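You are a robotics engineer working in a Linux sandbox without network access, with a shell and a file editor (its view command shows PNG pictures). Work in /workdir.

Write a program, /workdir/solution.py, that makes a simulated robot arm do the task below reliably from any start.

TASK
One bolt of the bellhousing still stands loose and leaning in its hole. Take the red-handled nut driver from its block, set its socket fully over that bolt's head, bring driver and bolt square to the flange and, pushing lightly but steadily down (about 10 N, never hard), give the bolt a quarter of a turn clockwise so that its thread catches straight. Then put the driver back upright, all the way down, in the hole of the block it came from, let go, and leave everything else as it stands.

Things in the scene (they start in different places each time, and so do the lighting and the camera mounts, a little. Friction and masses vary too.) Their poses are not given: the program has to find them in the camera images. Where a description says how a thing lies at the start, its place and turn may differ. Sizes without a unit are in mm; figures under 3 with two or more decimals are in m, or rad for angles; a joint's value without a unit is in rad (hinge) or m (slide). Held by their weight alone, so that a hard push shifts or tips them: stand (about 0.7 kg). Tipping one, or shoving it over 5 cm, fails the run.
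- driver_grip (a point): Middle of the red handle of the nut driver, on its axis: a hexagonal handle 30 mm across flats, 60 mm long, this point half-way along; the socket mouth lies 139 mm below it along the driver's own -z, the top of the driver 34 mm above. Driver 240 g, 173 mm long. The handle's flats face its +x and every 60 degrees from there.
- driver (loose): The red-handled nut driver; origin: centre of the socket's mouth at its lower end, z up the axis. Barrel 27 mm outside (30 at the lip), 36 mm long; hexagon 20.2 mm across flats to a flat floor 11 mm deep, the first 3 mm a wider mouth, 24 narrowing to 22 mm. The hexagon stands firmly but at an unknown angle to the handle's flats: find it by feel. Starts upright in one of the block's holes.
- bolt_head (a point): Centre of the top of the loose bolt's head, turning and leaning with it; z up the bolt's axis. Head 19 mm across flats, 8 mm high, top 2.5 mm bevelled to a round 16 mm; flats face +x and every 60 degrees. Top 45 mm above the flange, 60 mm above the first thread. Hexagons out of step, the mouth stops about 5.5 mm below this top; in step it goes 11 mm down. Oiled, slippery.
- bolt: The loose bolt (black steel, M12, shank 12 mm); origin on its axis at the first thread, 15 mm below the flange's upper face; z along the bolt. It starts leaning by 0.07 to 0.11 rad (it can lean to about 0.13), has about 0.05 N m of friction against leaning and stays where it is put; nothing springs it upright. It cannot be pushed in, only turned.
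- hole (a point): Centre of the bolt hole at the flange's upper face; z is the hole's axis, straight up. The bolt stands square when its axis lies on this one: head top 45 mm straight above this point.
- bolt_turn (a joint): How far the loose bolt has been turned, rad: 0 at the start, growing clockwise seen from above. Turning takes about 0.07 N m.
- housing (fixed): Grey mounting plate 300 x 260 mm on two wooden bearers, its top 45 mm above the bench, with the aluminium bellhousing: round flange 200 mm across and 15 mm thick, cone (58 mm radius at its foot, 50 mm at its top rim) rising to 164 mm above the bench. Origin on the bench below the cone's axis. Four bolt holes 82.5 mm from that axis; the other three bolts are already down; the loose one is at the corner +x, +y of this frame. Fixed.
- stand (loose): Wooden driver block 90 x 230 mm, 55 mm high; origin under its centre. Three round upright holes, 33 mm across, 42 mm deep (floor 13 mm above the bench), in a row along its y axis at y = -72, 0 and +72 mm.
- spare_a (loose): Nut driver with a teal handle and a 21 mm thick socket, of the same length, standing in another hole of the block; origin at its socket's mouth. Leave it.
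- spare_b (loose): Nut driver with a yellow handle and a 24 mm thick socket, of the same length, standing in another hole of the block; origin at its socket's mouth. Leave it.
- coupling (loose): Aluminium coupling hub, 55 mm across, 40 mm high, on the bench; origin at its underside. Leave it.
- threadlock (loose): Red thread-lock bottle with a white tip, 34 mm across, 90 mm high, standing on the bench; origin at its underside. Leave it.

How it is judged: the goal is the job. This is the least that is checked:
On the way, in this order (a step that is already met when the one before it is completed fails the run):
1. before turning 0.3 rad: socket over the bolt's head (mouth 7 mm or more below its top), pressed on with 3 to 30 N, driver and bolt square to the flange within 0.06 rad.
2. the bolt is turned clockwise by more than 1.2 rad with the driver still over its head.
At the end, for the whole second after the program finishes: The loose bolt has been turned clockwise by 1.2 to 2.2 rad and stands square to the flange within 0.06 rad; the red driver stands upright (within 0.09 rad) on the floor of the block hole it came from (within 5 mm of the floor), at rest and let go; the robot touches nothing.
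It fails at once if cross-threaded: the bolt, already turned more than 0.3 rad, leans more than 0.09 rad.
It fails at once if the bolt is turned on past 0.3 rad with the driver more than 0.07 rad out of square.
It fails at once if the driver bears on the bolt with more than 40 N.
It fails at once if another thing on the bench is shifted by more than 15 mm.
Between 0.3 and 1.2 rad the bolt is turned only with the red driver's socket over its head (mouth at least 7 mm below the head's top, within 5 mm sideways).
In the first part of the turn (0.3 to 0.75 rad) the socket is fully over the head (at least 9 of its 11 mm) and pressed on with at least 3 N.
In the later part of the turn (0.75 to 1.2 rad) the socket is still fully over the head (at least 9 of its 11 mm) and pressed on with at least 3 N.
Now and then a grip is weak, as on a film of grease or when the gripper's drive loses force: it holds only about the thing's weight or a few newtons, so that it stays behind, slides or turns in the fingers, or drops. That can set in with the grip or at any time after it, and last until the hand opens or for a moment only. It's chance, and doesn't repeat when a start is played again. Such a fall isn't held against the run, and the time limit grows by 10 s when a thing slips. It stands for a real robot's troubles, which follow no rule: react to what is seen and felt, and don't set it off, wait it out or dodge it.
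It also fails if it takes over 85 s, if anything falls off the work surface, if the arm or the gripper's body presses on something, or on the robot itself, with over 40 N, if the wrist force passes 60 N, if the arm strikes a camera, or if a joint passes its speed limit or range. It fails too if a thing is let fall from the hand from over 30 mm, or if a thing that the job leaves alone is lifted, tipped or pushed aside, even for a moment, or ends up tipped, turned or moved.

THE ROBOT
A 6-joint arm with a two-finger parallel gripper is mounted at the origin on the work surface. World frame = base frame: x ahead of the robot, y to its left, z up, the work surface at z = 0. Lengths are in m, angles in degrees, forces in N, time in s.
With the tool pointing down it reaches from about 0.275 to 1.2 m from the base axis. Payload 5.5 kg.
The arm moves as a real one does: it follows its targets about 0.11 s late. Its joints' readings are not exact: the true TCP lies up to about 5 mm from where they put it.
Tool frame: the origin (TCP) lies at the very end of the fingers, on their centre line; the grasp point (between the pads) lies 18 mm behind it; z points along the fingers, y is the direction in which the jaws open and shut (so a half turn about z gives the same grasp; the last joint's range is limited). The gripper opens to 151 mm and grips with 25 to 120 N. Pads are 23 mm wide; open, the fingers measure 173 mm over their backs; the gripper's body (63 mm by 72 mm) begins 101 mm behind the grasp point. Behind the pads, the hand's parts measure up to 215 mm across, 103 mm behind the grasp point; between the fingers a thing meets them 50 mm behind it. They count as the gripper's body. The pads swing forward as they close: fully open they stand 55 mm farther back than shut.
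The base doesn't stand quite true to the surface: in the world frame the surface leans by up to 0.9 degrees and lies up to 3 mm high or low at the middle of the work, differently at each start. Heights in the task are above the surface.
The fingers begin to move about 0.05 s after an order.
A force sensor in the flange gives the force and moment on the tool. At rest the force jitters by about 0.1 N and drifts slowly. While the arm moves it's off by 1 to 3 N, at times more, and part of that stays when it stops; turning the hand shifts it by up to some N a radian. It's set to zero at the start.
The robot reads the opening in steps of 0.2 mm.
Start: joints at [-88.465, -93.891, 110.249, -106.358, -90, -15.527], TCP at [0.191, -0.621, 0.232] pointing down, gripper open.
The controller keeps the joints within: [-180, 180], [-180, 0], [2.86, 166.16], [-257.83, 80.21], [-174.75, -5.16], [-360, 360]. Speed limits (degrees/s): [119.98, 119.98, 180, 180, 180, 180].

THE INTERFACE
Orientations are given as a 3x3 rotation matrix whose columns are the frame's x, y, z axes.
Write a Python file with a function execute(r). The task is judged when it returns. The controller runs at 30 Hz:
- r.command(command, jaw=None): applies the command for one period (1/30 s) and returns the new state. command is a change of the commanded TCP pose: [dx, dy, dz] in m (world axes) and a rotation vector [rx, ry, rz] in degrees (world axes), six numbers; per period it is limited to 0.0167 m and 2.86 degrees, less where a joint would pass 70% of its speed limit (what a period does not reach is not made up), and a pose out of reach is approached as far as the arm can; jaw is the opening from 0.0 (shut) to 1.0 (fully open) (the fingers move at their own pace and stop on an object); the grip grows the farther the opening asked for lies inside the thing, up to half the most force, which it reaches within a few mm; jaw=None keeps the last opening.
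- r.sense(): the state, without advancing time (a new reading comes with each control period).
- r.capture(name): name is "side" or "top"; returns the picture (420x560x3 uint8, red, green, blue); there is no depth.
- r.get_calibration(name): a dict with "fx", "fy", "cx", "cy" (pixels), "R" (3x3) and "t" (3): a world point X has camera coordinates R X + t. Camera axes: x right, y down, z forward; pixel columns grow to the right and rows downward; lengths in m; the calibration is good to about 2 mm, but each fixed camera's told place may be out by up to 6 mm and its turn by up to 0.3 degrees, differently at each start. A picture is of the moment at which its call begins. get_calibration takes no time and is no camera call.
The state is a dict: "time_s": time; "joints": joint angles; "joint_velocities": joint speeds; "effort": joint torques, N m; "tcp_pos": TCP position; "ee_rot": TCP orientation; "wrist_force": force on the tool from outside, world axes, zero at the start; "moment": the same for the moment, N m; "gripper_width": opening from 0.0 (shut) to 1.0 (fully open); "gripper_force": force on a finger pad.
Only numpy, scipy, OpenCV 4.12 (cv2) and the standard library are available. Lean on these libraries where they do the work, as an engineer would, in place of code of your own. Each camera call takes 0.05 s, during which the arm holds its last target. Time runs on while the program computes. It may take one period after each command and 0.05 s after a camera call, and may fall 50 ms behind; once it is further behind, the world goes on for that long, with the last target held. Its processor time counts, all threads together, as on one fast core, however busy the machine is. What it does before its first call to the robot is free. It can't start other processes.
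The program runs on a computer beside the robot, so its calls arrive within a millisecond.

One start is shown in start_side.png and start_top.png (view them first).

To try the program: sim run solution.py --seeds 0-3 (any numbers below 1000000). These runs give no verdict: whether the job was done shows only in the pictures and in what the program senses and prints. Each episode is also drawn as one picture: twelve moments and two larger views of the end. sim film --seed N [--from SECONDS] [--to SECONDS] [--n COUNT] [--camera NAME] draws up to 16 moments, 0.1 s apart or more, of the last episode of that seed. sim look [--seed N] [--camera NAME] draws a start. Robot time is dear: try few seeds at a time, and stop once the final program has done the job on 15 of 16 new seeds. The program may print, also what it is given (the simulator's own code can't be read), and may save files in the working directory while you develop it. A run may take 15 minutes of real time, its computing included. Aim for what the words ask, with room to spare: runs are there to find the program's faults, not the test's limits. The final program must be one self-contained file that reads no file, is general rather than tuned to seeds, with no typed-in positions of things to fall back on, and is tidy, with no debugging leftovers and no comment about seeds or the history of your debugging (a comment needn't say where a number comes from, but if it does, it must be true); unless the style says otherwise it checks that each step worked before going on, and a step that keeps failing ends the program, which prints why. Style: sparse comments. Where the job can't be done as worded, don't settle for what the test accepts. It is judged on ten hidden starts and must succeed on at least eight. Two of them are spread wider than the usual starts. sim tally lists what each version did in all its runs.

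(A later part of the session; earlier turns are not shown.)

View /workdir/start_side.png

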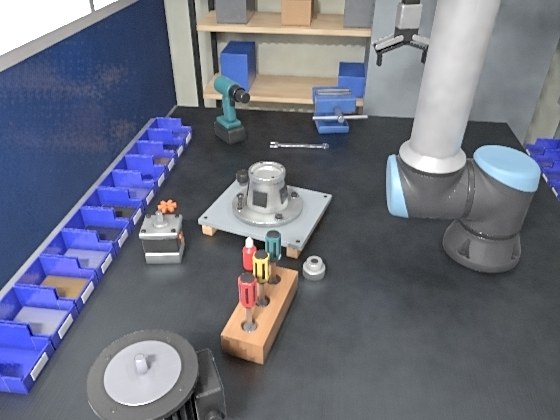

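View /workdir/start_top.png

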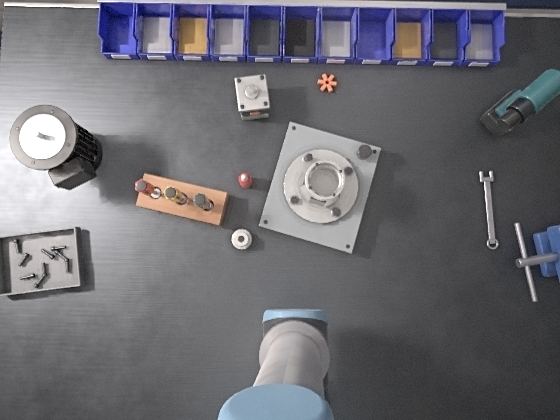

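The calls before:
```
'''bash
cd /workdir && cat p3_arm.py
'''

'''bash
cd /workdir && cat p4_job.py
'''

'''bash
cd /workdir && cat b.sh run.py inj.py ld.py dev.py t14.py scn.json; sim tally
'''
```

```text
# ---------------------------------------------------------------- arm

class Arm:
    """Keeps the commanded pose and moves it smoothly."""

    def __init__(self, robot):
        self.robot = robot
        self.state = robot.sense()
        self.pos, self.R = self.tcp, self.hand
        self.jaw = None
        self.zero = np.zeros(6)

    @property
    def tcp(self):
        return np.array(self.state["tcp_pos"])

    @property
    def hand(self):
        return np.array(self.state["ee_rot"]) @ TOOL_TO_HAND

    @property
    def width(self):
        return self.state["gripper_width"] * JAW_SPAN

    @property
    def wrench(self):
        return np.r_[self.state["wrist_force"], self.state["moment"]] - self.zero

    def side_force(self, point=None):
        """Level force at a point on the tool (the TCP if none), from the moment, which is much the cleaner signal."""
        lever = -SENSOR_TO_TCP * self.hand[:, 2] + (0 if point is None else point - self.tcp)
        wrench = self.wrench
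        return np.cross(wrench[3:] - np.cross(lever, wrench[2] * UP), UP) / lever[2]

    def picture(self, name, count=1):
        return np.mean([self.robot.capture(name) for _ in range(count)], 0, dtype=np.float32)

    def open_to(self, width):
        self.jaw = float(np.clip(width / JAW_SPAN, 0, 1))

    def step(self, pos=None, R=None):
        pos, R = self.pos if pos is None else pos, self.R if R is None else R
        self.state = self.robot.command(np.r_[pos - self.pos, np.degrees(rotvec(R @ self.R.T))], self.jaw)
        self.pos, self.R = np.array(pos), R

    def wait(self, seconds):
        for _ in range(round(seconds / DT)):
            self.step()

    def settle(self):
        """Come to rest, and make up whatever the controller's limits have cut from the way."""
        self.wait(0.27)
        if np.linalg.norm(self.tcp - self.pos) > 0.0012 or np.linalg.norm(rotvec(self.R @ self.hand.T)) > 0.005:
            self.wait(0.2)
            pos, R = self.pos, self.R
            self.pos, self.R = self.tcp, self.hand
            self.move(pos, R, speed=0.1)
            self.wait(0.27)

    def tare(self, periods=4):
        readings = []
        for _ in range(periods):
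            self.step()
            readings.append(self.wrench)
        self.zero = self.zero + np.mean(readings, 0)

    def move(self, pos=None, R=None, speed=0.42, accel=1.2, until=None):
        """Straight move with gentle ramps. True if the condition `until` ended it."""
        p0, R0 = self.pos, self.R
        way = np.zeros(3) if pos is None else pos - p0
        turn = np.zeros(3) if R is None else rotvec(R @ R0.T)
        length, angle = np.linalg.norm(way), np.linalg.norm(turn)
        cruise = max(length / speed, angle / 1.35, DT)
        ramp = max(length / accel, angle / 4.0) / cruise
        if ramp > cruise:
            cruise = ramp = np.sqrt(ramp * cruise)
        rate = np.convolve(np.ones(int(np.ceil(cruise / DT))), np.ones(int(ramp / DT) + 1))
        for u in np.cumsum(rate) / rate.sum():
            self.step(p0 + u * way, rot(u * turn) @ R0)
            if until is not None and until():
                return True
        return False

    def touch(self, direction, reach, speed, what):
        """Feel for a surface with the fingertips; returns where the TCP meets it."""
        def felt():
            return self.wrench[2] > 2.0 or np.linalg.norm(self.side_force()) > 0.6

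        self.wait(0.2)
        self.tare(3)
        if not self.move(self.pos + reach * direction, speed=speed, accel=0.12, until=felt):
            raise Failure(f"the fingers did not meet the {what} where the cameras put it")
        self.step(self.tcp + 0.0004 * direction)
        self.wait(0.23)
        return self.tcp
```

```text
# ---------------------------------------------------------------- job

class Job:
    def __init__(self, robot):
        self.arm = Arm(robot)
        self.parking = self.arm.pos, self.arm.R
        cams = {name: Camera.told(robot.get_calibration(name)) for name in ("top", "side")}
        self.scene = Scene(cams, {name: self.arm.picture(name, 3) for name in cams})
        self.grip = GRIP.copy()
        self.skew = np.zeros(2)
        self.grip_width = HANDLE_READING
        self.home = self.home_yaw = self.home_hand = self.home_top = None
        self.spot = self.spin = self.give = self.sunk = None
        self.turned = 0.0

    def note(self, text):
        print(f"{self.arm.state['time_s']:5.1f} s  {text}")

    # -- the held driver

    def pose_for(self, mouth, yaw):
        """TCP and hand orientation that stand the held driver square, its mouth at `mouth`."""
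        hand = self.scene.level @ rot_z(yaw) @ frame(self.grip).T
        return mouth - hand @ place(self.grip, MOUTH), hand

    def mouth(self):
        return self.arm.tcp + self.arm.hand @ place(self.grip, MOUTH)

    def check_held(self):
        if self.arm.width < 0.02:
            raise Dropped()

    def grip_is_firm(self):
        return self.arm.state["gripper_force"] > 30 and self.arm.width < self.grip_width + 0.001

    def squeeze(self):
        for width in np.arange(self.arm.width, 0.022, -0.002):
            self.arm.open_to(width)
            self.arm.step()
        self.arm.open_to(0)
        self.arm.wait(0.2)
        self.grip_width = self.arm.width

    def yield_sideways(self):
        return 0.0001 * np.clip(self.arm.side_force(self.mouth()), -3, 3)

    def lift(self, height, speed=0.42):
        self.arm.move(self.arm.pos + height * self.scene.up, speed=speed, accel=0.8, until=self.check_held)

    def carry(self, mouth, yaw, speed=0.42, accel=1.0):
        self.arm.move(*self.pose_for(mouth, yaw), speed=speed, accel=accel, until=self.check_held)

    def lower(self, mouth, yaw, speed, force=3.0):
        """True if the driver meets something on the way."""
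        def met():
            self.check_held()
            return self.arm.wrench[2] > force

        if not self.arm.move(*self.pose_for(mouth, yaw), speed=speed, accel=0.25, until=met):
            return False
        self.arm.step(self.arm.tcp, self.arm.hand)
        return True

    def shot(self):
        self.check_held()
        return self.arm.picture("side", 2), self.arm.tcp, self.arm.hand

    def look_at_grip(self, shots, sigma, skew_sigma):
        found = fit_grip(self.scene, shots, self.grip, sigma, self.skew, skew_sigma)
        self.arm.step()
        self.check_held()
        if found is None:
            self.note("the side camera does not show the driver; going by feel")
            return self.grip.copy(), self.skew
        self.note(f"look {found[0]*1e3} {found[1]*1e3} {found[2]:.2f}") #D
        return found[:2]

    def slide(self):
        """How far up between the fingers the side camera finds the handle from where it should be."""
        grip, _ = self.look_at_grip([self.shot()], [0.0003, 0.001, 1e-5, 0.01, 0.004, 0.004], [0.002, 0.01])
        return grip[2] - self.grip[2]

    def red_top(self):
        """Height of the handle's upper end in the hand; only its changes at one place and yaw mean much."""
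        img, tcp, hand = self.shot()
        top = find_red_top(self.scene.cams["side"], self.scene.new_red("side", img), tcp + hand @ GRIP[:3], hand[:, 2])
        self.note(f"redtop {top*1e3:.0f}") #D
        return top

    # -- finding things by touch

    def feel_housing(self):
        arm, scene = self.arm, self.scene
        axes, rim = frame(scene.housing), place(scene.housing, RIM)
        x, y, up = axes.T
        arm.open_to(0)
        arm.move(np.r_[arm.pos[:2], max(arm.pos[2], 0.25)])
        for out, half in ((-y, TIP_HALF_SIZE[1]), (x, TIP_HALF_SIZE[0])):
            radius = RIM_RADIUS + half
            start = rim + (radius + 0.022) * out
            arm.move(start + 0.016 * up, axes)
            arm.move(start - 0.012 * up, accel=0.6)
            rim = rim + ((arm.touch(-out, 0.044, 0.025, "housing") - rim) @ out - radius) * out
            arm.move(arm.pos + 0.005 * out)
            arm.move(arm.pos + 0.024 * up)
        arm.move(rim + 0.044 * x + 0.01 * up)
        rim = rim + ((arm.touch(-up, 0.022, 0.01, "housing") - rim) @ up) * up
        arm.move(arm.pos + 0.09 * up)
        self.note(f"housing felt {(rim - place(scene.housing, RIM)) * 1e3}") #D
        scene.adjust(rim=rim)

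    def feel_handle(self):
        """Close until the standing driver leans on one pad; returns the handle's offset along the jaws."""
        arm = self.arm
        arm.wait(0.23)
        arm.tare()
        jaws, width = arm.hand[:, 0], arm.width

        def push():
            arm.open_to(width)
            arm.step()
            return arm.side_force() @ jaws

        while width > 0.033:
            width -= 0.001
            if abs(push()) > 0.11 or arm.state["gripper_force"] > 0.03:
                met, width = arm.width, max(width - 0.0015, 0.032)
                # The first touch is a knock that rings both ways; only the steady push tells the side.
                steady = np.median([push() for _ in range(11)][6:])
                self.note(f"close {met*1e3:.1f} {steady:.2f}") #D
                if abs(steady) > 0.055:
                    return np.sign(steady) * (met - 0.0312) / 2
        return 0.0

    def feel_driver(self, yaw):
        """Touch the cap's top, and the handle's side with the jaws across the next flats.

        Returns the level direction in which its place is still uncertain."""
        arm, scene, up = self.arm, self.scene, self.scene.up
        across = scene.level @ rot_z(yaw - np.copysign(np.pi / 3, yaw - scene.block[3]))
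        arm.open_to(0)
        arm.move(scene.cap + 0.055 * up, across)
        arm.settle()
        arm.move(scene.cap + 0.013 * up, accel=0.6)
        cap = arm.touch(-up, 0.025, 0.011, "driver")
        arm.move(cap + 0.004 * up)
        arm.open_to(0.06)
        arm.wait(0.4)
        arm.move(cap - 0.019 * up, accel=0.6)
        cap = cap + self.feel_handle() * across[:, 0]
        arm.open_to(0.058)
        self.note(f"cap {(cap - scene.cap)*1e3}") #D
        scene.adjust(cap=cap)
        return across[:, 1]

    # -- taking the driver

    def grasp(self, yaw, unknown):
        """Grip the standing driver on its flats; returns the yaw of the grip."""
        arm, scene = self.arm, self.scene
        tcp, hand = self.pose_for(scene.cap - DRIVER_LENGTH * scene.up, yaw)
        arm.move(tcp, hand, accel=0.6)
        unknown = hand[:, 0] if unknown is None else unknown
        scene.cap = scene.cap + self.feel_handle() * unknown / (unknown @ hand[:, 0])
        arm.open_to(0.038)
        twist, excess = 0.0, []
        for sign in (1, -1, 0):
            arm.move(*self.pose_for(scene.cap - DRIVER_LENGTH * scene.up, yaw + twist), accel=0.4)
            arm.wait(0.1)
            self.squeeze()
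            if arm.width < 0.02:
                raise Failure("the fingers closed beside the handle")
            excess.append(arm.width - HANDLE_READING)
            self.note(f"width {arm.width*1e3:.1f}") #D
            if excess[-1] < 0.0009 or sign == 0 or arm.state["gripper_force"] < 30:
                break
            # Too wide a grip means the pads are askew to the flats; which way is found by trying.
            twist = sign * min(0.5, 90 * excess[0])
            arm.open_to(0.042)
            arm.wait(0.2)
        for _ in range(8):
            arm.step(arm.pos + self.yield_sideways())
        return yaw + twist

    def pick(self):
        arm, scene = self.arm, self.scene
        self.grip, unknown = GRIP.copy(), None
        yaw = scene.block[3] + wrap(scene.flats - scene.block[3], np.pi / 3)
        if self.home is None:
            unknown = self.feel_driver(yaw)
        else:
            arm.move(scene.cap + 0.055 * scene.up, scene.level @ rot_z(yaw))
            arm.settle()
        for attempt in range(TRIES):
            yaw = self.home_yaw = self.grasp(yaw, unknown)
            self.home, self.home_hand, self.home_top = self.mouth(), arm.hand, self.red_top()
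            if self.grip_is_firm():
                self.lift(0.025, speed=0.06)
                arm.settle()
                if self.grip_is_firm() and self.home_top - self.red_top() < 0.0045 + 0.002 * attempt:
                    return self.lift(CARRY_HEIGHT - BLOCK_FLOOR - 0.025)
                self.lower(self.home, yaw, 0.025, force=5)
            self.note("the grip is weak; gripping again")
            arm.open_to(0.05)
            arm.wait(0.2)
            unknown = None
        raise Failure("the driver will not come out of the block")

    def measure_grip(self, clear):
        """Hover over the head and see, from two sides, how the driver sits in the hand.

        It first passes over the bolt at the height `clear`. False if it has slid down since it was gripped."""
        arm, scene = self.arm, self.scene
        head, gripped_at = place(scene.housing, HEAD + scene.lean), self.grip[2]
        facing = wrap(heading(scene.cams["side"].pos - head) - np.pi / 2, np.pi)
        # With the jaws along the lean, the pads draw the bolt upright without relying on friction.
        self.spin = facing + np.pi / 4 + wrap(scene.housing[3] + heading(scene.lean) - facing - np.pi / 4, np.pi)
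        first, second = sorted((facing, facing + np.pi / 2), key=lambda yaw: -abs(yaw - self.spin))
        sigma, skew_sigma = [0.0003, 0.002, 1e-5, 0.005, 0.012, 0.003], [0.0015, 0.004]
        self.carry(head + (clear - HEAD[2]) * scene.up, first)
        self.carry(head + 0.06 * scene.up, first, accel=0.8)
        arm.settle()
        arm.tare(2)
        shots = [self.shot()]
        self.grip[2] = min(gripped_at, self.look_at_grip(shots, sigma, skew_sigma)[0][2])
        self.lower(head + 0.018 * scene.up, second, 0.04, force=5)
        arm.settle()
        self.grip, self.skew = self.look_at_grip(shots + [self.shot()], sigma, skew_sigma)
        if self.grip[2] < gripped_at - 0.0025:
            return False
        self.grip[2] = gripped_at
        return True

    def bring_to_bolt(self):
        if self.measure_grip(CARRY_HEIGHT):
            self.home = self.home + self.home_hand @ (place(self.grip, MOUTH) - place(GRIP, MOUTH))

    # -- on the bolt

    def depth(self):
        return (place(self.scene.housing, HEAD) - self.mouth()) @ self.scene.up

    def start_bearing(self):
        self.spot = self.arm.pos + self.arm.R @ place(self.grip, MOUTH)
        self.give, self.sunk = np.zeros(3), 0.0

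    def bear(self, force, shift=None, turn=0.0):
        """One period of pressing the driver down while it shifts sideways or turns clockwise."""
        arm, up = self.arm, self.scene.up
        load, before = arm.wrench[2], self.depth()
        self.spot = self.spot + np.clip((1.8e-5 if load > 1.5 else 4e-5) * (load - force), -0.0003, 0.0006) * up
        self.spin -= turn
        if shift is None:
            # The arm gives under load; keep its measured place on the commanded line.
            lag = arm.pos - arm.tcp
            self.give += 0.15 * (np.clip(lag - (lag @ up) * up, -0.0012, 0.0012) - self.give)
        else:
            self.spot = self.spot + shift
        tcp, hand = self.pose_for(self.spot, self.spin)
        arm.step(tcp + self.give, hand)
        self.check_held()
        loaded = min(load, arm.wrench[2]) > 1.8
        if self.depth() > SOCKET_DEPTH + 0.005 or loaded and not self.grip_is_firm():
            raise Slipped()
        # Sinking under load suggests that the handle slides up between the pads.
        self.sunk = max(0.0, 0.995 * self.sunk + (self.depth() - before) * loaded)
        if self.sunk > 0.003:
            self.sunk = 0.0
            if self.slide() > 0.0025:
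                raise Slipped()

    def press(self, force):
        steady = 0
        for _ in range(150):
            self.bear(force)
            steady = steady + 1 if abs(self.arm.wrench[2] - force) < 1.3 else 0
            if steady >= 5:
                return
        raise Slipped()

    def shift_to(self, target, force, speed=0.01):
        way = target - self.spot
        way -= (way @ self.scene.up) * self.scene.up
        n = int(np.linalg.norm(way) / speed / DT) + 1
        for _ in range(n):
            self.bear(force, way / n)

    def land(self):
        """Set the mouth over the head and draw the bolt upright."""
        arm, scene = self.arm, self.scene
        head, upright = place(scene.housing, HEAD + scene.lean), place(scene.housing, HEAD)
        self.carry(head + 0.005 * scene.up, self.spin, speed=0.03, accel=0.25)
        arm.settle()
        arm.tare()
        self.lower(head - 0.004 * scene.up, self.spin, 0.015, force=2)
        self.start_bearing()
        self.press(5)
        self.note(f"landed {self.depth()*1e3:.1f} {arm.wrench}") #D
        for offset in spiral(0.002, 0.0005, 0.007):
            if self.depth() > 0.0043 or self.depth() > 0.002 and np.linalg.norm(offset) > 0.0045:
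                break
            self.shift_to(head + offset, 4, speed=0.02)
        else:
            raise Failure("the socket does not find the bolt's head")
        # Going a little past the middle first takes up the play and the pads' give.
        self.shift_to(upright - 0.25 * (head - upright), 5)
        self.note(f"square {self.depth()*1e3:.1f} {arm.wrench}") #D

    def seat(self):
        """Stand the bolt square, then turn on the head until the hexagons fall in step and the socket goes fully down."""
        arm, start = self.arm, self.spin
        self.shift_to(place(self.scene.housing, HEAD), 5)
        self.press(6)
        self.note(f"side {arm.side_force(self.mouth())}") #D
        if self.turned < 0.1 and np.linalg.norm(arm.side_force(self.mouth())) > 5:
            raise Slipped()
        first = level = self.depth()
        while level < 0.0085 and level < max(first + 0.004, 0.007):
            if start - self.spin > np.radians(70):
                if level < 0.0068:
                    raise Failure("the socket does not drop over the head")
                # A whole flat has gone by without a drop, so the hexagons were in step all along.
                self.turned += start - self.spin - SOCKET_PLAY / 2
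                break
            self.bear(6, turn=0.013 if arm.wrench[2] > 3 else 0.0)
            if self.depth() > level + 0.001:
                self.press(6)
                level = self.depth()
        self.note(f"hex {np.degrees(start - self.spin):.1f}") #D
        self.press(PRESS)
        if self.slide() > 0.004:
            raise Slipped()
        self.note(f"socket {1000 * self.depth():.1f} mm over the head")

    def torque(self, force, turn=0.0):
        readings = []
        for _ in range(4):
            self.bear(force, turn=turn)
            readings.append(self.arm.wrench[5])
        return np.mean(readings)

    def turn(self):
        """Make up the quarter turn. The socket's play ends where the torque steps up."""
        arm, start, before = self.arm, self.spin, self.turned
        angles, torques, play, step = [0.0] * 4, [self.torque(PRESS)] * 4, SOCKET_PLAY, 0.0
        while self.turned < np.pi / 2:
            early = start - self.spin < SOCKET_PLAY + 0.1
            self.bear(PRESS, turn=(0.01 if early else 0.016) * (arm.wrench[2] > 0.65 * PRESS))
            if arm.wrench[2] < 0.8 and self.grip_is_firm():
                # The load is gone: the socket drops only now, and has not been driving the bolt.
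                self.turned = before
                raise Slipped()
            if early:
                angles.append(max(0.0, start - self.spin - 0.03))
                torques.append(arm.wrench[5])
            if early and len(torques) > 8:
                steps = np.correlate(torques, [-0.25] * 4 + [0.25] * 4, "valid")
                play, step = angles[steps.argmax() + 4], steps.max()
            self.turned = before + max(0.0, start - self.spin - play)
        driving = self.torque(PRESS)
        self.torque(PRESS, turn=-0.015)
        release = driving - self.torque(PRESS)
        self.note(f"play {np.degrees(play):.1f} step {step:.3f} release {release:.3f} depth {self.depth()*1e3:.1f}") #D
        if step < 0.025 and release < 0.04:
            self.turned = before
            raise Slipped()
        self.note(f"bolt turned by {np.degrees(self.turned):.0f} degrees")

    def grip_again_on_bolt(self):
        """Let the driver stand on the bolt for a moment and take a fresh grip, square over the hole."""
        arm, scene = self.arm, self.scene
        self.note("the driver slips; gripping again")
        upright = place(scene.housing, HEAD)
        arm.step(arm.tcp)
        arm.move(*self.pose_for(upright - self.depth() * scene.up, self.spin), speed=0.015, accel=0.2)
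        arm.wait(0.1)
        arm.open_to(0.04)
        arm.wait(0.15)
        self.grip = GRIP.copy()
        arm.move(*self.pose_for(upright - 0.008 * scene.up, self.spin), speed=0.1, accel=0.5)
        arm.wait(0.15)
        arm.tare(3)
        arm.zero[2] -= DRIVER_WEIGHT
        self.squeeze()
        self.grip, _ = self.look_at_grip([self.shot()], [0.0003, 0.002, 1e-5, 0.005, 0.012, 0.003], [0.0004, 0.002])
        self.start_bearing()

    def leave_bolt(self):
        arm = self.arm
        for force in [0] * 6 + [-12] * 19:
            self.bear(force)
        self.lift(0.01, speed=0.05)
        arm.settle()
        slide = self.slide()
        if slide < -0.004 or not self.grip_is_firm():
            self.grip[2] += slide
            self.lower(place(self.scene.housing, HEAD - 0.012 * UP), self.spin, 0.02)
            raise Slipped()

    def start_bolt(self):
        for attempt in range(TRIES + 1):
            try:
                if attempt and self.turned < 0.1:
                    self.leave_bolt()
                    self.scene.lean = np.zeros(3)
                    self.measure_grip(HEAD[2] + 0.06)
                if not attempt or self.turned < 0.1:
                    self.land()
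                if not self.bolt_is_started():
                    self.seat()
                    self.turn()
                self.leave_bolt()
                return self.lift(CARRY_HEIGHT - HEAD[2] + self.depth())
            except Slipped:
                self.grip_again_on_bolt()
        raise Failure("the driver keeps slipping in the fingers")

    def bolt_is_started(self):
        return self.turned > np.pi / 2 - 0.08

    # -- putting the driver back

    def insert(self, yaw):
        """From just above the block down to the hole's floor, feeling round for the hole if need be."""
        arm, up = self.arm, self.scene.up
        arm.settle()
        arm.tare()
        entry = self.home + (BLOCK_HOLE_DEPTH - 0.009) * up
        if self.lower(entry, yaw, 0.02):
            self.note("feeling for the block's hole")
            top = height = (self.mouth() - entry) @ up
            offsets, offset = spiral(0.002, 0.0006, 0.012), np.zeros(3)
            while (self.mouth() - entry) @ up > top - 0.004:
                load = arm.wrench[2]
                height += np.clip(3e-5 * (load - 2.5), -0.0003, 0.0003) - 0.0002 * (load < 1)
                offset = next(offsets, None) if load > 1 else offset
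                if offset is None:
                    raise Failure("the block's hole is not to be found")
                arm.step(*self.pose_for(entry + offset + height * up, yaw))
                self.check_held()
        blocked = 0
        while (left := (self.mouth() - self.home) @ up) > -0.015:
            resisted = arm.wrench[2] > 3.5 + 0.6 * min(8, np.linalg.norm(arm.side_force(self.mouth())))
            blocked += resisted
            if resisted and left < 0.009 or blocked > 40:
                break
            drop = -0.0001 if resisted else 0.0012 if left > 0.014 and not blocked else 0.0003
            arm.step(arm.pos - drop * up + self.yield_sideways())
            self.check_held()
        if left > 0.025:
            raise Failure("the driver jams in the block's hole")
        self.note(f"down {(self.mouth() - self.home)*1e3} {arm.wrench}") #D
        arm.step(arm.tcp)
        arm.wait(0.1)
        arm.open_to(0.052)
        arm.wait(0.35)
        arm.move(arm.pos + 0.085 * arm.R[:, 2], accel=0.8)

    def put_back(self):
        up, yaw = self.scene.up, self.home_yaw
        self.carry(self.home + (CARRY_HEIGHT - BLOCK_FLOOR) * up, yaw)
        self.carry(self.home + (BLOCK_HOLE_DEPTH + 0.05) * up, yaw, accel=0.8)
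        self.arm.settle()
        self.grip[2] = min(self.grip[2], GRIP[2] + self.red_top() - self.home_top + 0.003)
        self.carry(self.home + (BLOCK_HOLE_DEPTH + 0.009) * up, yaw, speed=0.1, accel=0.5)
        self.insert(yaw)

    def driver_is_home(self):
        """Whether the side camera shows the cap where it was at the start. Also notes how the flats now face."""
        scene, cam = self.scene, self.scene.cams["side"]
        self.arm.wait(0.3)
        img, seen = self.arm.picture("side", 3), scene.sightings["side"]["cap"]
        cap, share = find_cap(cam, img, cam.on_plane(seen, scene.cap[2]), 0.008)
        self.note(f"home {cam.project(cap) - seen} {share:.2f}") #D
        scene.flats = flats_heading(cam, img, cap)
        red = sample(redness(img), cam.project(cap + ring(0.012, -0.02, 12))).mean()
        return share > 0.35 and red > 0.1 and np.linalg.norm(cam.project(cap) - seen) < 3.5

    # -- after a drop

    def plan_pick_up(self, middle, axis):
        """Hand pose and grip for the fallen driver, the hand leaning toward its cap as far as there is room."""
        fingers = np.array([[x * side, y * front, z] for side in (-1, 1) for front in (-1, 0, 1) for x, y, z in (
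            (0.025, 0.012, 0.003), (0.036, 0.012, 0.003), (0.04, 0.012, 0.03), (0.06, 0.022, 0.05), (0.06, 0.025, 0.09),
            (0.0, 0.035, 0.12), (0.05, 0.035, 0.12), (0.04, 0.04, 0.2), (0.06, 0.06, 0.3))])
        rise, plans = np.arcsin(axis[2]), []
        for lean in np.radians([42, 30, 18, 6]):
            for along in (0.0, -0.012, 0.012):
                for turn in ([0.0] if rise < 1.2 else np.arange(6) * np.pi / 6):
                    bend = max(0.0, np.pi / 2 - lean - rise)
                    jaws = unit(np.cross(UP + [1e-6, 0, 0], axis)) @ rot(turn * axis)
                    if jaws @ self.parking[1][:, 0] < 0:
                        jaws, bend = -jaws, -bend
                    wrist = rot(-bend * jaws) @ axis
                    hand = np.column_stack([jaws, np.cross(wrist, jaws), wrist])
                    tcp = middle + along * axis - (0.008 if bend else GRIP[2]) * wrist
                    room = self.scene.clearance(tcp + fingers @ hand.T)
                    reach = np.linalg.norm((tcp + 0.47 * wrist)[:2])
                    if abs(bend) < 1.5 and 0.33 < reach < 1.05:
                        grip = np.r_[(middle - tcp) @ hand, 0, bend, 0]
                        plans.append((min(room, 0.002) + 0.002 * lean - 0.02 * abs(along), tcp, hand, grip))
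        if not plans or max(p[0] for p in plans) < -0.004:
            raise Failure("the fallen driver lies where the fingers cannot reach it")
        return max(plans, key=lambda plan: plan[0])[1:]

    def retrieve(self):
        """Find the driver wherever it has come to rest and stand it in its hole. True if it stands there now."""
        arm, scene, up = self.arm, self.scene, self.scene.up
        self.note("the driver has left the hand; looking for it")
        arm.open_to(0.052)
        arm.move(np.r_[arm.pos[:2], max(arm.pos[2], 0.34)])
        arm.move(np.r_[self.parking[0][:2], 0.34], self.parking[1], speed=0.48, accel=1.5)
        images = {name: arm.picture(name, 3) for name in scene.cams}
        found = find_fallen_driver(scene, images)
        if found is None:
            raise Failure("the fallen driver is not to be seen")
        middle, axis = found
        lean, share = find_lean(scene.told, images, scene.housing_as_seen)
        if share > 0.75:
            scene.lean = lean
        self.note(f"fallen {middle*1e3} {axis*100}") #D
        if np.linalg.norm(middle + CAP[2] * axis - scene.cap) < 0.012:
            self.driver_is_home()
            return True
        tcp, hand, self.grip = self.plan_pick_up(middle, axis)
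        self.note(f"plan {tcp*1e3} {self.grip*1e3}") #D
        near = tcp + 0.05 * hand[:, 2]
        arm.move(np.r_[near[:2], 0.3], hand, speed=0.48, accel=1.5)
        arm.settle()
        arm.move(near, accel=0.8)
        arm.settle()
        arm.tare()
        if arm.move(tcp, speed=0.03, accel=0.25, until=lambda: arm.wrench[2] > 4):
            arm.move(arm.tcp + 0.004 * up)
            self.grip[:3] = (middle - arm.pos) @ hand
        self.grip[0] = 0.0
        self.squeeze()
        arm.move(np.r_[arm.pos[:2], 0.37], accel=0.6, until=self.check_held)

        # The hand leans out across the row of holes, away from the base.
        yaw = scene.block[3] - np.copysign(np.pi / 2, self.grip[4])
        above = self.home + (CARRY_HEIGHT - BLOCK_FLOOR) * up
        if abs(wrap(heading(hand[:, 0]), 2 * np.pi) - yaw) > 2.4:
            arm.move((arm.pos + self.pose_for(above, yaw)[0]) / 2, rot_z(0), until=self.check_held)
        self.carry(above, yaw)
        arm.settle()
        self.grip, _ = self.look_at_grip([self.shot()], [0.0003, 0.003, 0.003, 0.005, 0.04, 0.003], [0.0005, 0.002])
        self.carry(self.home + (BLOCK_HOLE_DEPTH + 0.012) * up, yaw, accel=0.6)
        self.insert(yaw)
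        arm.move(arm.pos + 0.05 * up)
        return self.driver_is_home()

    def run(self):
        self.feel_housing()
        in_block = True
        for _ in range(TRIES + 2):
            try:
                if in_block:
                    self.pick()
                    self.bring_to_bolt()
                    self.start_bolt()
                    self.put_back()
                    in_block = self.driver_is_home()
                else:
                    in_block = self.retrieve()
            except Dropped:
                in_block = False
            if in_block and self.bolt_is_started():
                return self.note("done")
        raise Failure("the driver keeps leaving the fingers")


def execute(r):
    try:
        Job(r).run()
    except Failure as why:
        print("Stopped:", why)
```

```text
cat p1_base.py p2_vis.py p3_arm.py p4_job.py > solution.py
import sys; sys.path.insert(0,'/workdir')
exec(open('/workdir/solution.py').read()); from rec import Rec
np.set_printoptions(suppress=True,linewidth=200,precision=1)
_note=Job.note
def note(self,t): self.arm.robot.tag=t.split()[0];_note(self,t)
Job.note=note
_adj=Scene.adjust
NOTES={}
def adj(self,**k):
    NOTES.update({'felt_'+a:b for a,b in k.items()});_adj(self,**k)
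Scene.adjust=adj
def execute(r):
    r=Rec(r);r.notes=NOTES
    j=Job(r)
    try: j.run()
    except (Failure,Dropped) as e: print('STOP',repr(e))
    finally:
        try:
            a=j.arm;r.tag='end';a.move(np.r_[a.pos[:2],.35]);a.move(np.array([.25,.55,.4]),rot_z(.5));a.settle()
            im={'top':a.picture('top',3),'side':a.picture('side',2)};S=j.scene
            l,q=find_lean(S.told,im,S.housing_as_seen)
            print('   LEAN start',S.lean[:2]*1e3,'end',l[:2]*1e3,'rad %.3f'%(np.linalg.norm(l)/.06),round(q,2))
        finally: r.save()
import sys; sys.path.insert(0,'/workdir')
exec(open('/workdir/solution.py').read()); from rec import Rec
np.set_printoptions(suppress=True,linewidth=200,precision=1)
_note=Job.note
def note(self,t): self.arm.robot.tag=t.split()[0];_note(self,t)
Job.note=note
_adj=Scene.adjust
NOTES={}
def adj(self,**k):
    NOTES.update({'felt_'+a:b for a,b in k.items()});_adj(self,**k)
Scene.adjust=adj
import json
class Inj(Rec):
    """Test fixture: loosens the jaws. scenario = [method, delay s, pad force N, duration s, hide]"""
    def __init__(s,r):
        Rec.__init__(s,r);s.scn=json.load(open('/workdir/scn.json')).get(s.name);s.t0=None;s.on=False;s.done=False;print('SCN',s.scn)
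        if s.scn:
            f=getattr(Job,s.scn[0])
            def g(self,*a,**k):
                if s.t0 is None: s.t0=r.sense()['time_s']+s.scn[1]
                return f(self,*a,**k)
            setattr(Job,s.scn[0],g)
    def command(s,c,jaw=None):
        st=s.r.sense()
        if s.t0 is not None and not s.done and not s.on and st['time_s']>=s.t0 and jaw==0 and st['gripper_force']>30:
            s.on=True;s.t0=st['time_s'];s.w=.0296 if s.scn[2]>0 else .036;s.w0=st['gripper_width'];print('%5.1f   >>> loosened'%s.t0)
        if s.on and (jaw*.151>.033 or st['time_s']>s.t0+s.scn[3]): s.on=False;s.done=True
        if s.on:
            if s.scn[2]>0 and st['time_s']>s.t0+.12: s.w+=np.clip(1.0e-5*(st['gripper_force']-s.scn[2]),-4e-5,1e-4)
            jaw=s.w/.151
        st=Rec.command(s,c,jaw)
        if s.on and s.scn[4]: st=dict(st,gripper_force=60.,gripper_width=s.w0)
        return st
def execute(r):
    r=Inj(r);r.notes=NOTES
    j=Job(r)
    try: j.run()
    except (Failure,Dropped) as e: print('STOP',repr(e))
    finally:
        try:
            a=j.arm;r.tag='end';a.move(np.r_[a.pos[:2],.35]);a.move(np.array([.25,.55,.4]),rot_z(.5));a.settle()
            im={'top':a.picture('top',3),'side':a.picture('side',2)};S=j.scene
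            l,q=find_lean(S.told,im,S.housing_as_seen)
            print('   LEAN start',S.lean[:2]*1e3,'end',l[:2]*1e3,'rad %.3f'%(np.linalg.norm(l)/.06),round(q,2))
        finally: r.save()
from dev import *
exec(open('solution.py').read())
np.set_printoptions(suppress=True,linewidth=200,precision=1)
av=lambda ps:np.mean([p[3] for p in ps],0,dtype=np.float32)
def loadlog(nm):
    L=pickle.load(open('logs/%s.pkl'%nm,'rb'));P=L['pics']
    S=Scene({n:Camera.told(L['cal'][n]) for n in('top','side')},{'top':av(P[:3]),'side':av(P[3:6])})
    return L,S
def shots(L):
    P=[p for p in L['pics'][6:] if p[1]!='end']
    return [(av(P[i:i+2]),P[i][2]['tcp_pos'],P[i][2]['ee_rot']@TOOL_TO_HAND) for i in range(0,len(P),2)]
import pickle,glob,time
from vis import *
def load(pat='data/c*.pkl'):
    out=[]
    for f in sorted(glob.glob(pat)):
        d=pickle.load(open(f,'rb'))
        out.append({n:(Camera(n,d[n+'_cal']),np.mean(d[n],0).astype(np.float32)) for n in('top','side')})
    return out
def view(img,c,h,s,pts=(),size=None):
    x0,y0=int(c[0])-h,int(c[1])-h
    im=np.clip(img,0,255).astype(np.uint8)
    if im.ndim==2: im=np.dstack([im]*3)
    im=cv2.copyMakeBorder(im[:,:,::-1],300,300,300,300,0)[y0+300:y0+300+2*h,x0+300:x0+300+2*h]
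    im=cv2.resize(im,None,fx=s,fy=s,interpolation=cv2.INTER_CUBIC)
    cols=[(0,255,0),(0,0,255),(255,255,0),(255,0,255)]
    for k,P in enumerate(pts):
        for p in np.reshape(P,(-1,2)):
            cv2.circle(im,(int((p[0]-x0+.5)*s*16-8),int((p[1]-y0+.5)*s*16-8)),16,cols[k%4],-1,cv2.LINE_AA,4)
    return im
def sheet(ims,n,f):
    ims=list(ims)
    while len(ims)%n: ims.append(ims[0]*0)
    cv2.imwrite('pics/'+f+'.png',np.vstack([np.hstack(ims[i:i+n]) for i in range(0,len(ims),n)]))
def plot(t,rows,f,tags=None,W=1800,H=230):
    out=[];t=np.array(t)
    for name,Y in rows:
        Y=np.array(Y,float).reshape(len(t),-1);im=np.full((H,W,3),255,np.uint8)
        lo,hi=Y.min(),Y.max();hi+=1e-9
        X=lambda x:70+(x-t[0])/(t[-1]-t[0])*(W-80);V=lambda y:H-15-(y-lo)/(hi-lo)*(H-35)
        st=10**np.floor(np.log10((hi-lo)/3));st*=[1,2,5][int((hi-lo)/st>8)+int((hi-lo)/st>16)]
        for y in np.arange(np.ceil(lo/st)*st,hi,st):
            cv2.line(im,(70,int(V(y))),(W,int(V(y))),(225,)*3);cv2.putText(im,'%.4g'%round(y,8),(2,int(V(y))+4),0,.45,0)
        ds=1 if t[-1]-t[0]<45 else 2
        for x in np.arange(np.ceil(t[0]),t[-1],ds):
            cv2.line(im,(int(X(x)),0),(int(X(x)),H),(235,)*3);cv2.putText(im,'%d'%x,(int(X(x)),H-2),0,.4,0)
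        if tags is not None:
            k=0
            for i in range(len(t)):
                if i==0 or tags[i]!=tags[i-1]:
                    cv2.line(im,(int(X(t[i])),0),(int(X(t[i])),H),(200,150,200));k+=1
                    if not out: cv2.putText(im,tags[i],(int(X(t[i])),28+14*(k%4)),0,.45,(120,0,120))
        for k in range(Y.shape[1]):
            cv2.polylines(im,[np.c_[X(t),V(Y[:,k])].astype(np.int32)],False,[(0,0,220),(0,150,0),(220,0,0),(0,0,0)][k%4],1,cv2.LINE_AA)
        cv2.putText(im,name,(75,14),0,.55,0,2);out.append(im)
    cv2.imwrite('pics/'+f+'.png',np.vstack(out))
from ld import *
import ld
ims=[];i2=[]
_fh=flats_heading
def fh(cam,img,cap): fh.cap=cap;return _fh(cam,img,cap)
ld.flats_heading=fh
for f in sorted(glob.glob('data/c*.pkl')):
    d=pickle.load(open(f,'rb'))
    S=Scene({n:Camera.told(d[n+'_cal']) for n in('top','side')},{n:np.mean(d[n],0,dtype=np.float32) for n in('top','side')})
    print(round(np.degrees(S.flats)),end=' ')
    c=S.told['side'];P=np.vstack([circle(fh.cap,.0125,16)[0]]+[fh.cap+ring(.0152,z,6,S.flats)[[0,1,5]] for z in(-.015,-.03,-.05)])
    ims.append(view(S.images['side'],c.project(fh.cap-.03*UP),20,8,[c.project(P)]))
    c=S.told['top'];i2.append(view(S.images['top'],S.sightings['top']['cap'],20,8,[c.project(circle(c.on_plane(S.sightings['top']['cap'],.186),.0125,16)[0])]))
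sheet(ims+i2,6,'t')
{"5ac78":["land",0,2.0,99,1],"cd1fd":["leave_bolt",0,0.7,99,1],"2b471":["put_back",0.3,2.5,99,0],"0636e":["lift",1.45,0,0.4,0]}
version 1, cap.py: 52 runs, on seeds 0-11,100-139; peak wrist force 0 N, highest fall 0 mm, largest shift of a thing to be left alone 0 mm
version 2, ex1.py: 1 runs, on seeds 5; peak wrist force 7 N, highest fall 0 mm, largest shift of a thing to be left alone 347 mm
version 3, ex1.py: 1 runs, on seeds 5; peak wrist force 7 N, highest fall 0 mm, largest shift of a thing to be left alone 347 mm
version 4, ex2.py: 2 runs, on seeds 0-1; peak wrist force 34 N, highest fall 0 mm, largest shift of a thing to be left alone 0 mm
version 5, run.py: 2 runs, on seeds 0-1; peak wrist force 24 N, highest fall 0 mm, largest shift of a thing to be left alone 2 mm
version 6, run.py: 10 runs, on seeds 2-7; peak wrist force 23 N, highest fall 0 mm, largest shift of a thing to be left alone 559 mm
version 7, run.py: 4 runs, on seeds 2-3,5,7; peak wrist force 20 N, highest fall 0 mm, largest shift of a thing to be left alone 445 mm
version 8, ex3.py: 4 runs, on seeds 2-3,5,7; peak wrist force 20 N, highest fall 0 mm, largest shift of a thing to be left alone 678 mm
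version 9, run.py: 12 runs, on seeds 2-3,8-17; peak wrist force 21 N, highest fall 0 mm, largest shift of a thing to be left alone 2 mm
version 10, inj.py: 12 runs, on seeds 10-11,13-14; peak wrist force 21 N, highest fall 195 mm, largest shift of a thing to be left alone 448 mm
The program as it stands hasn't run.
```

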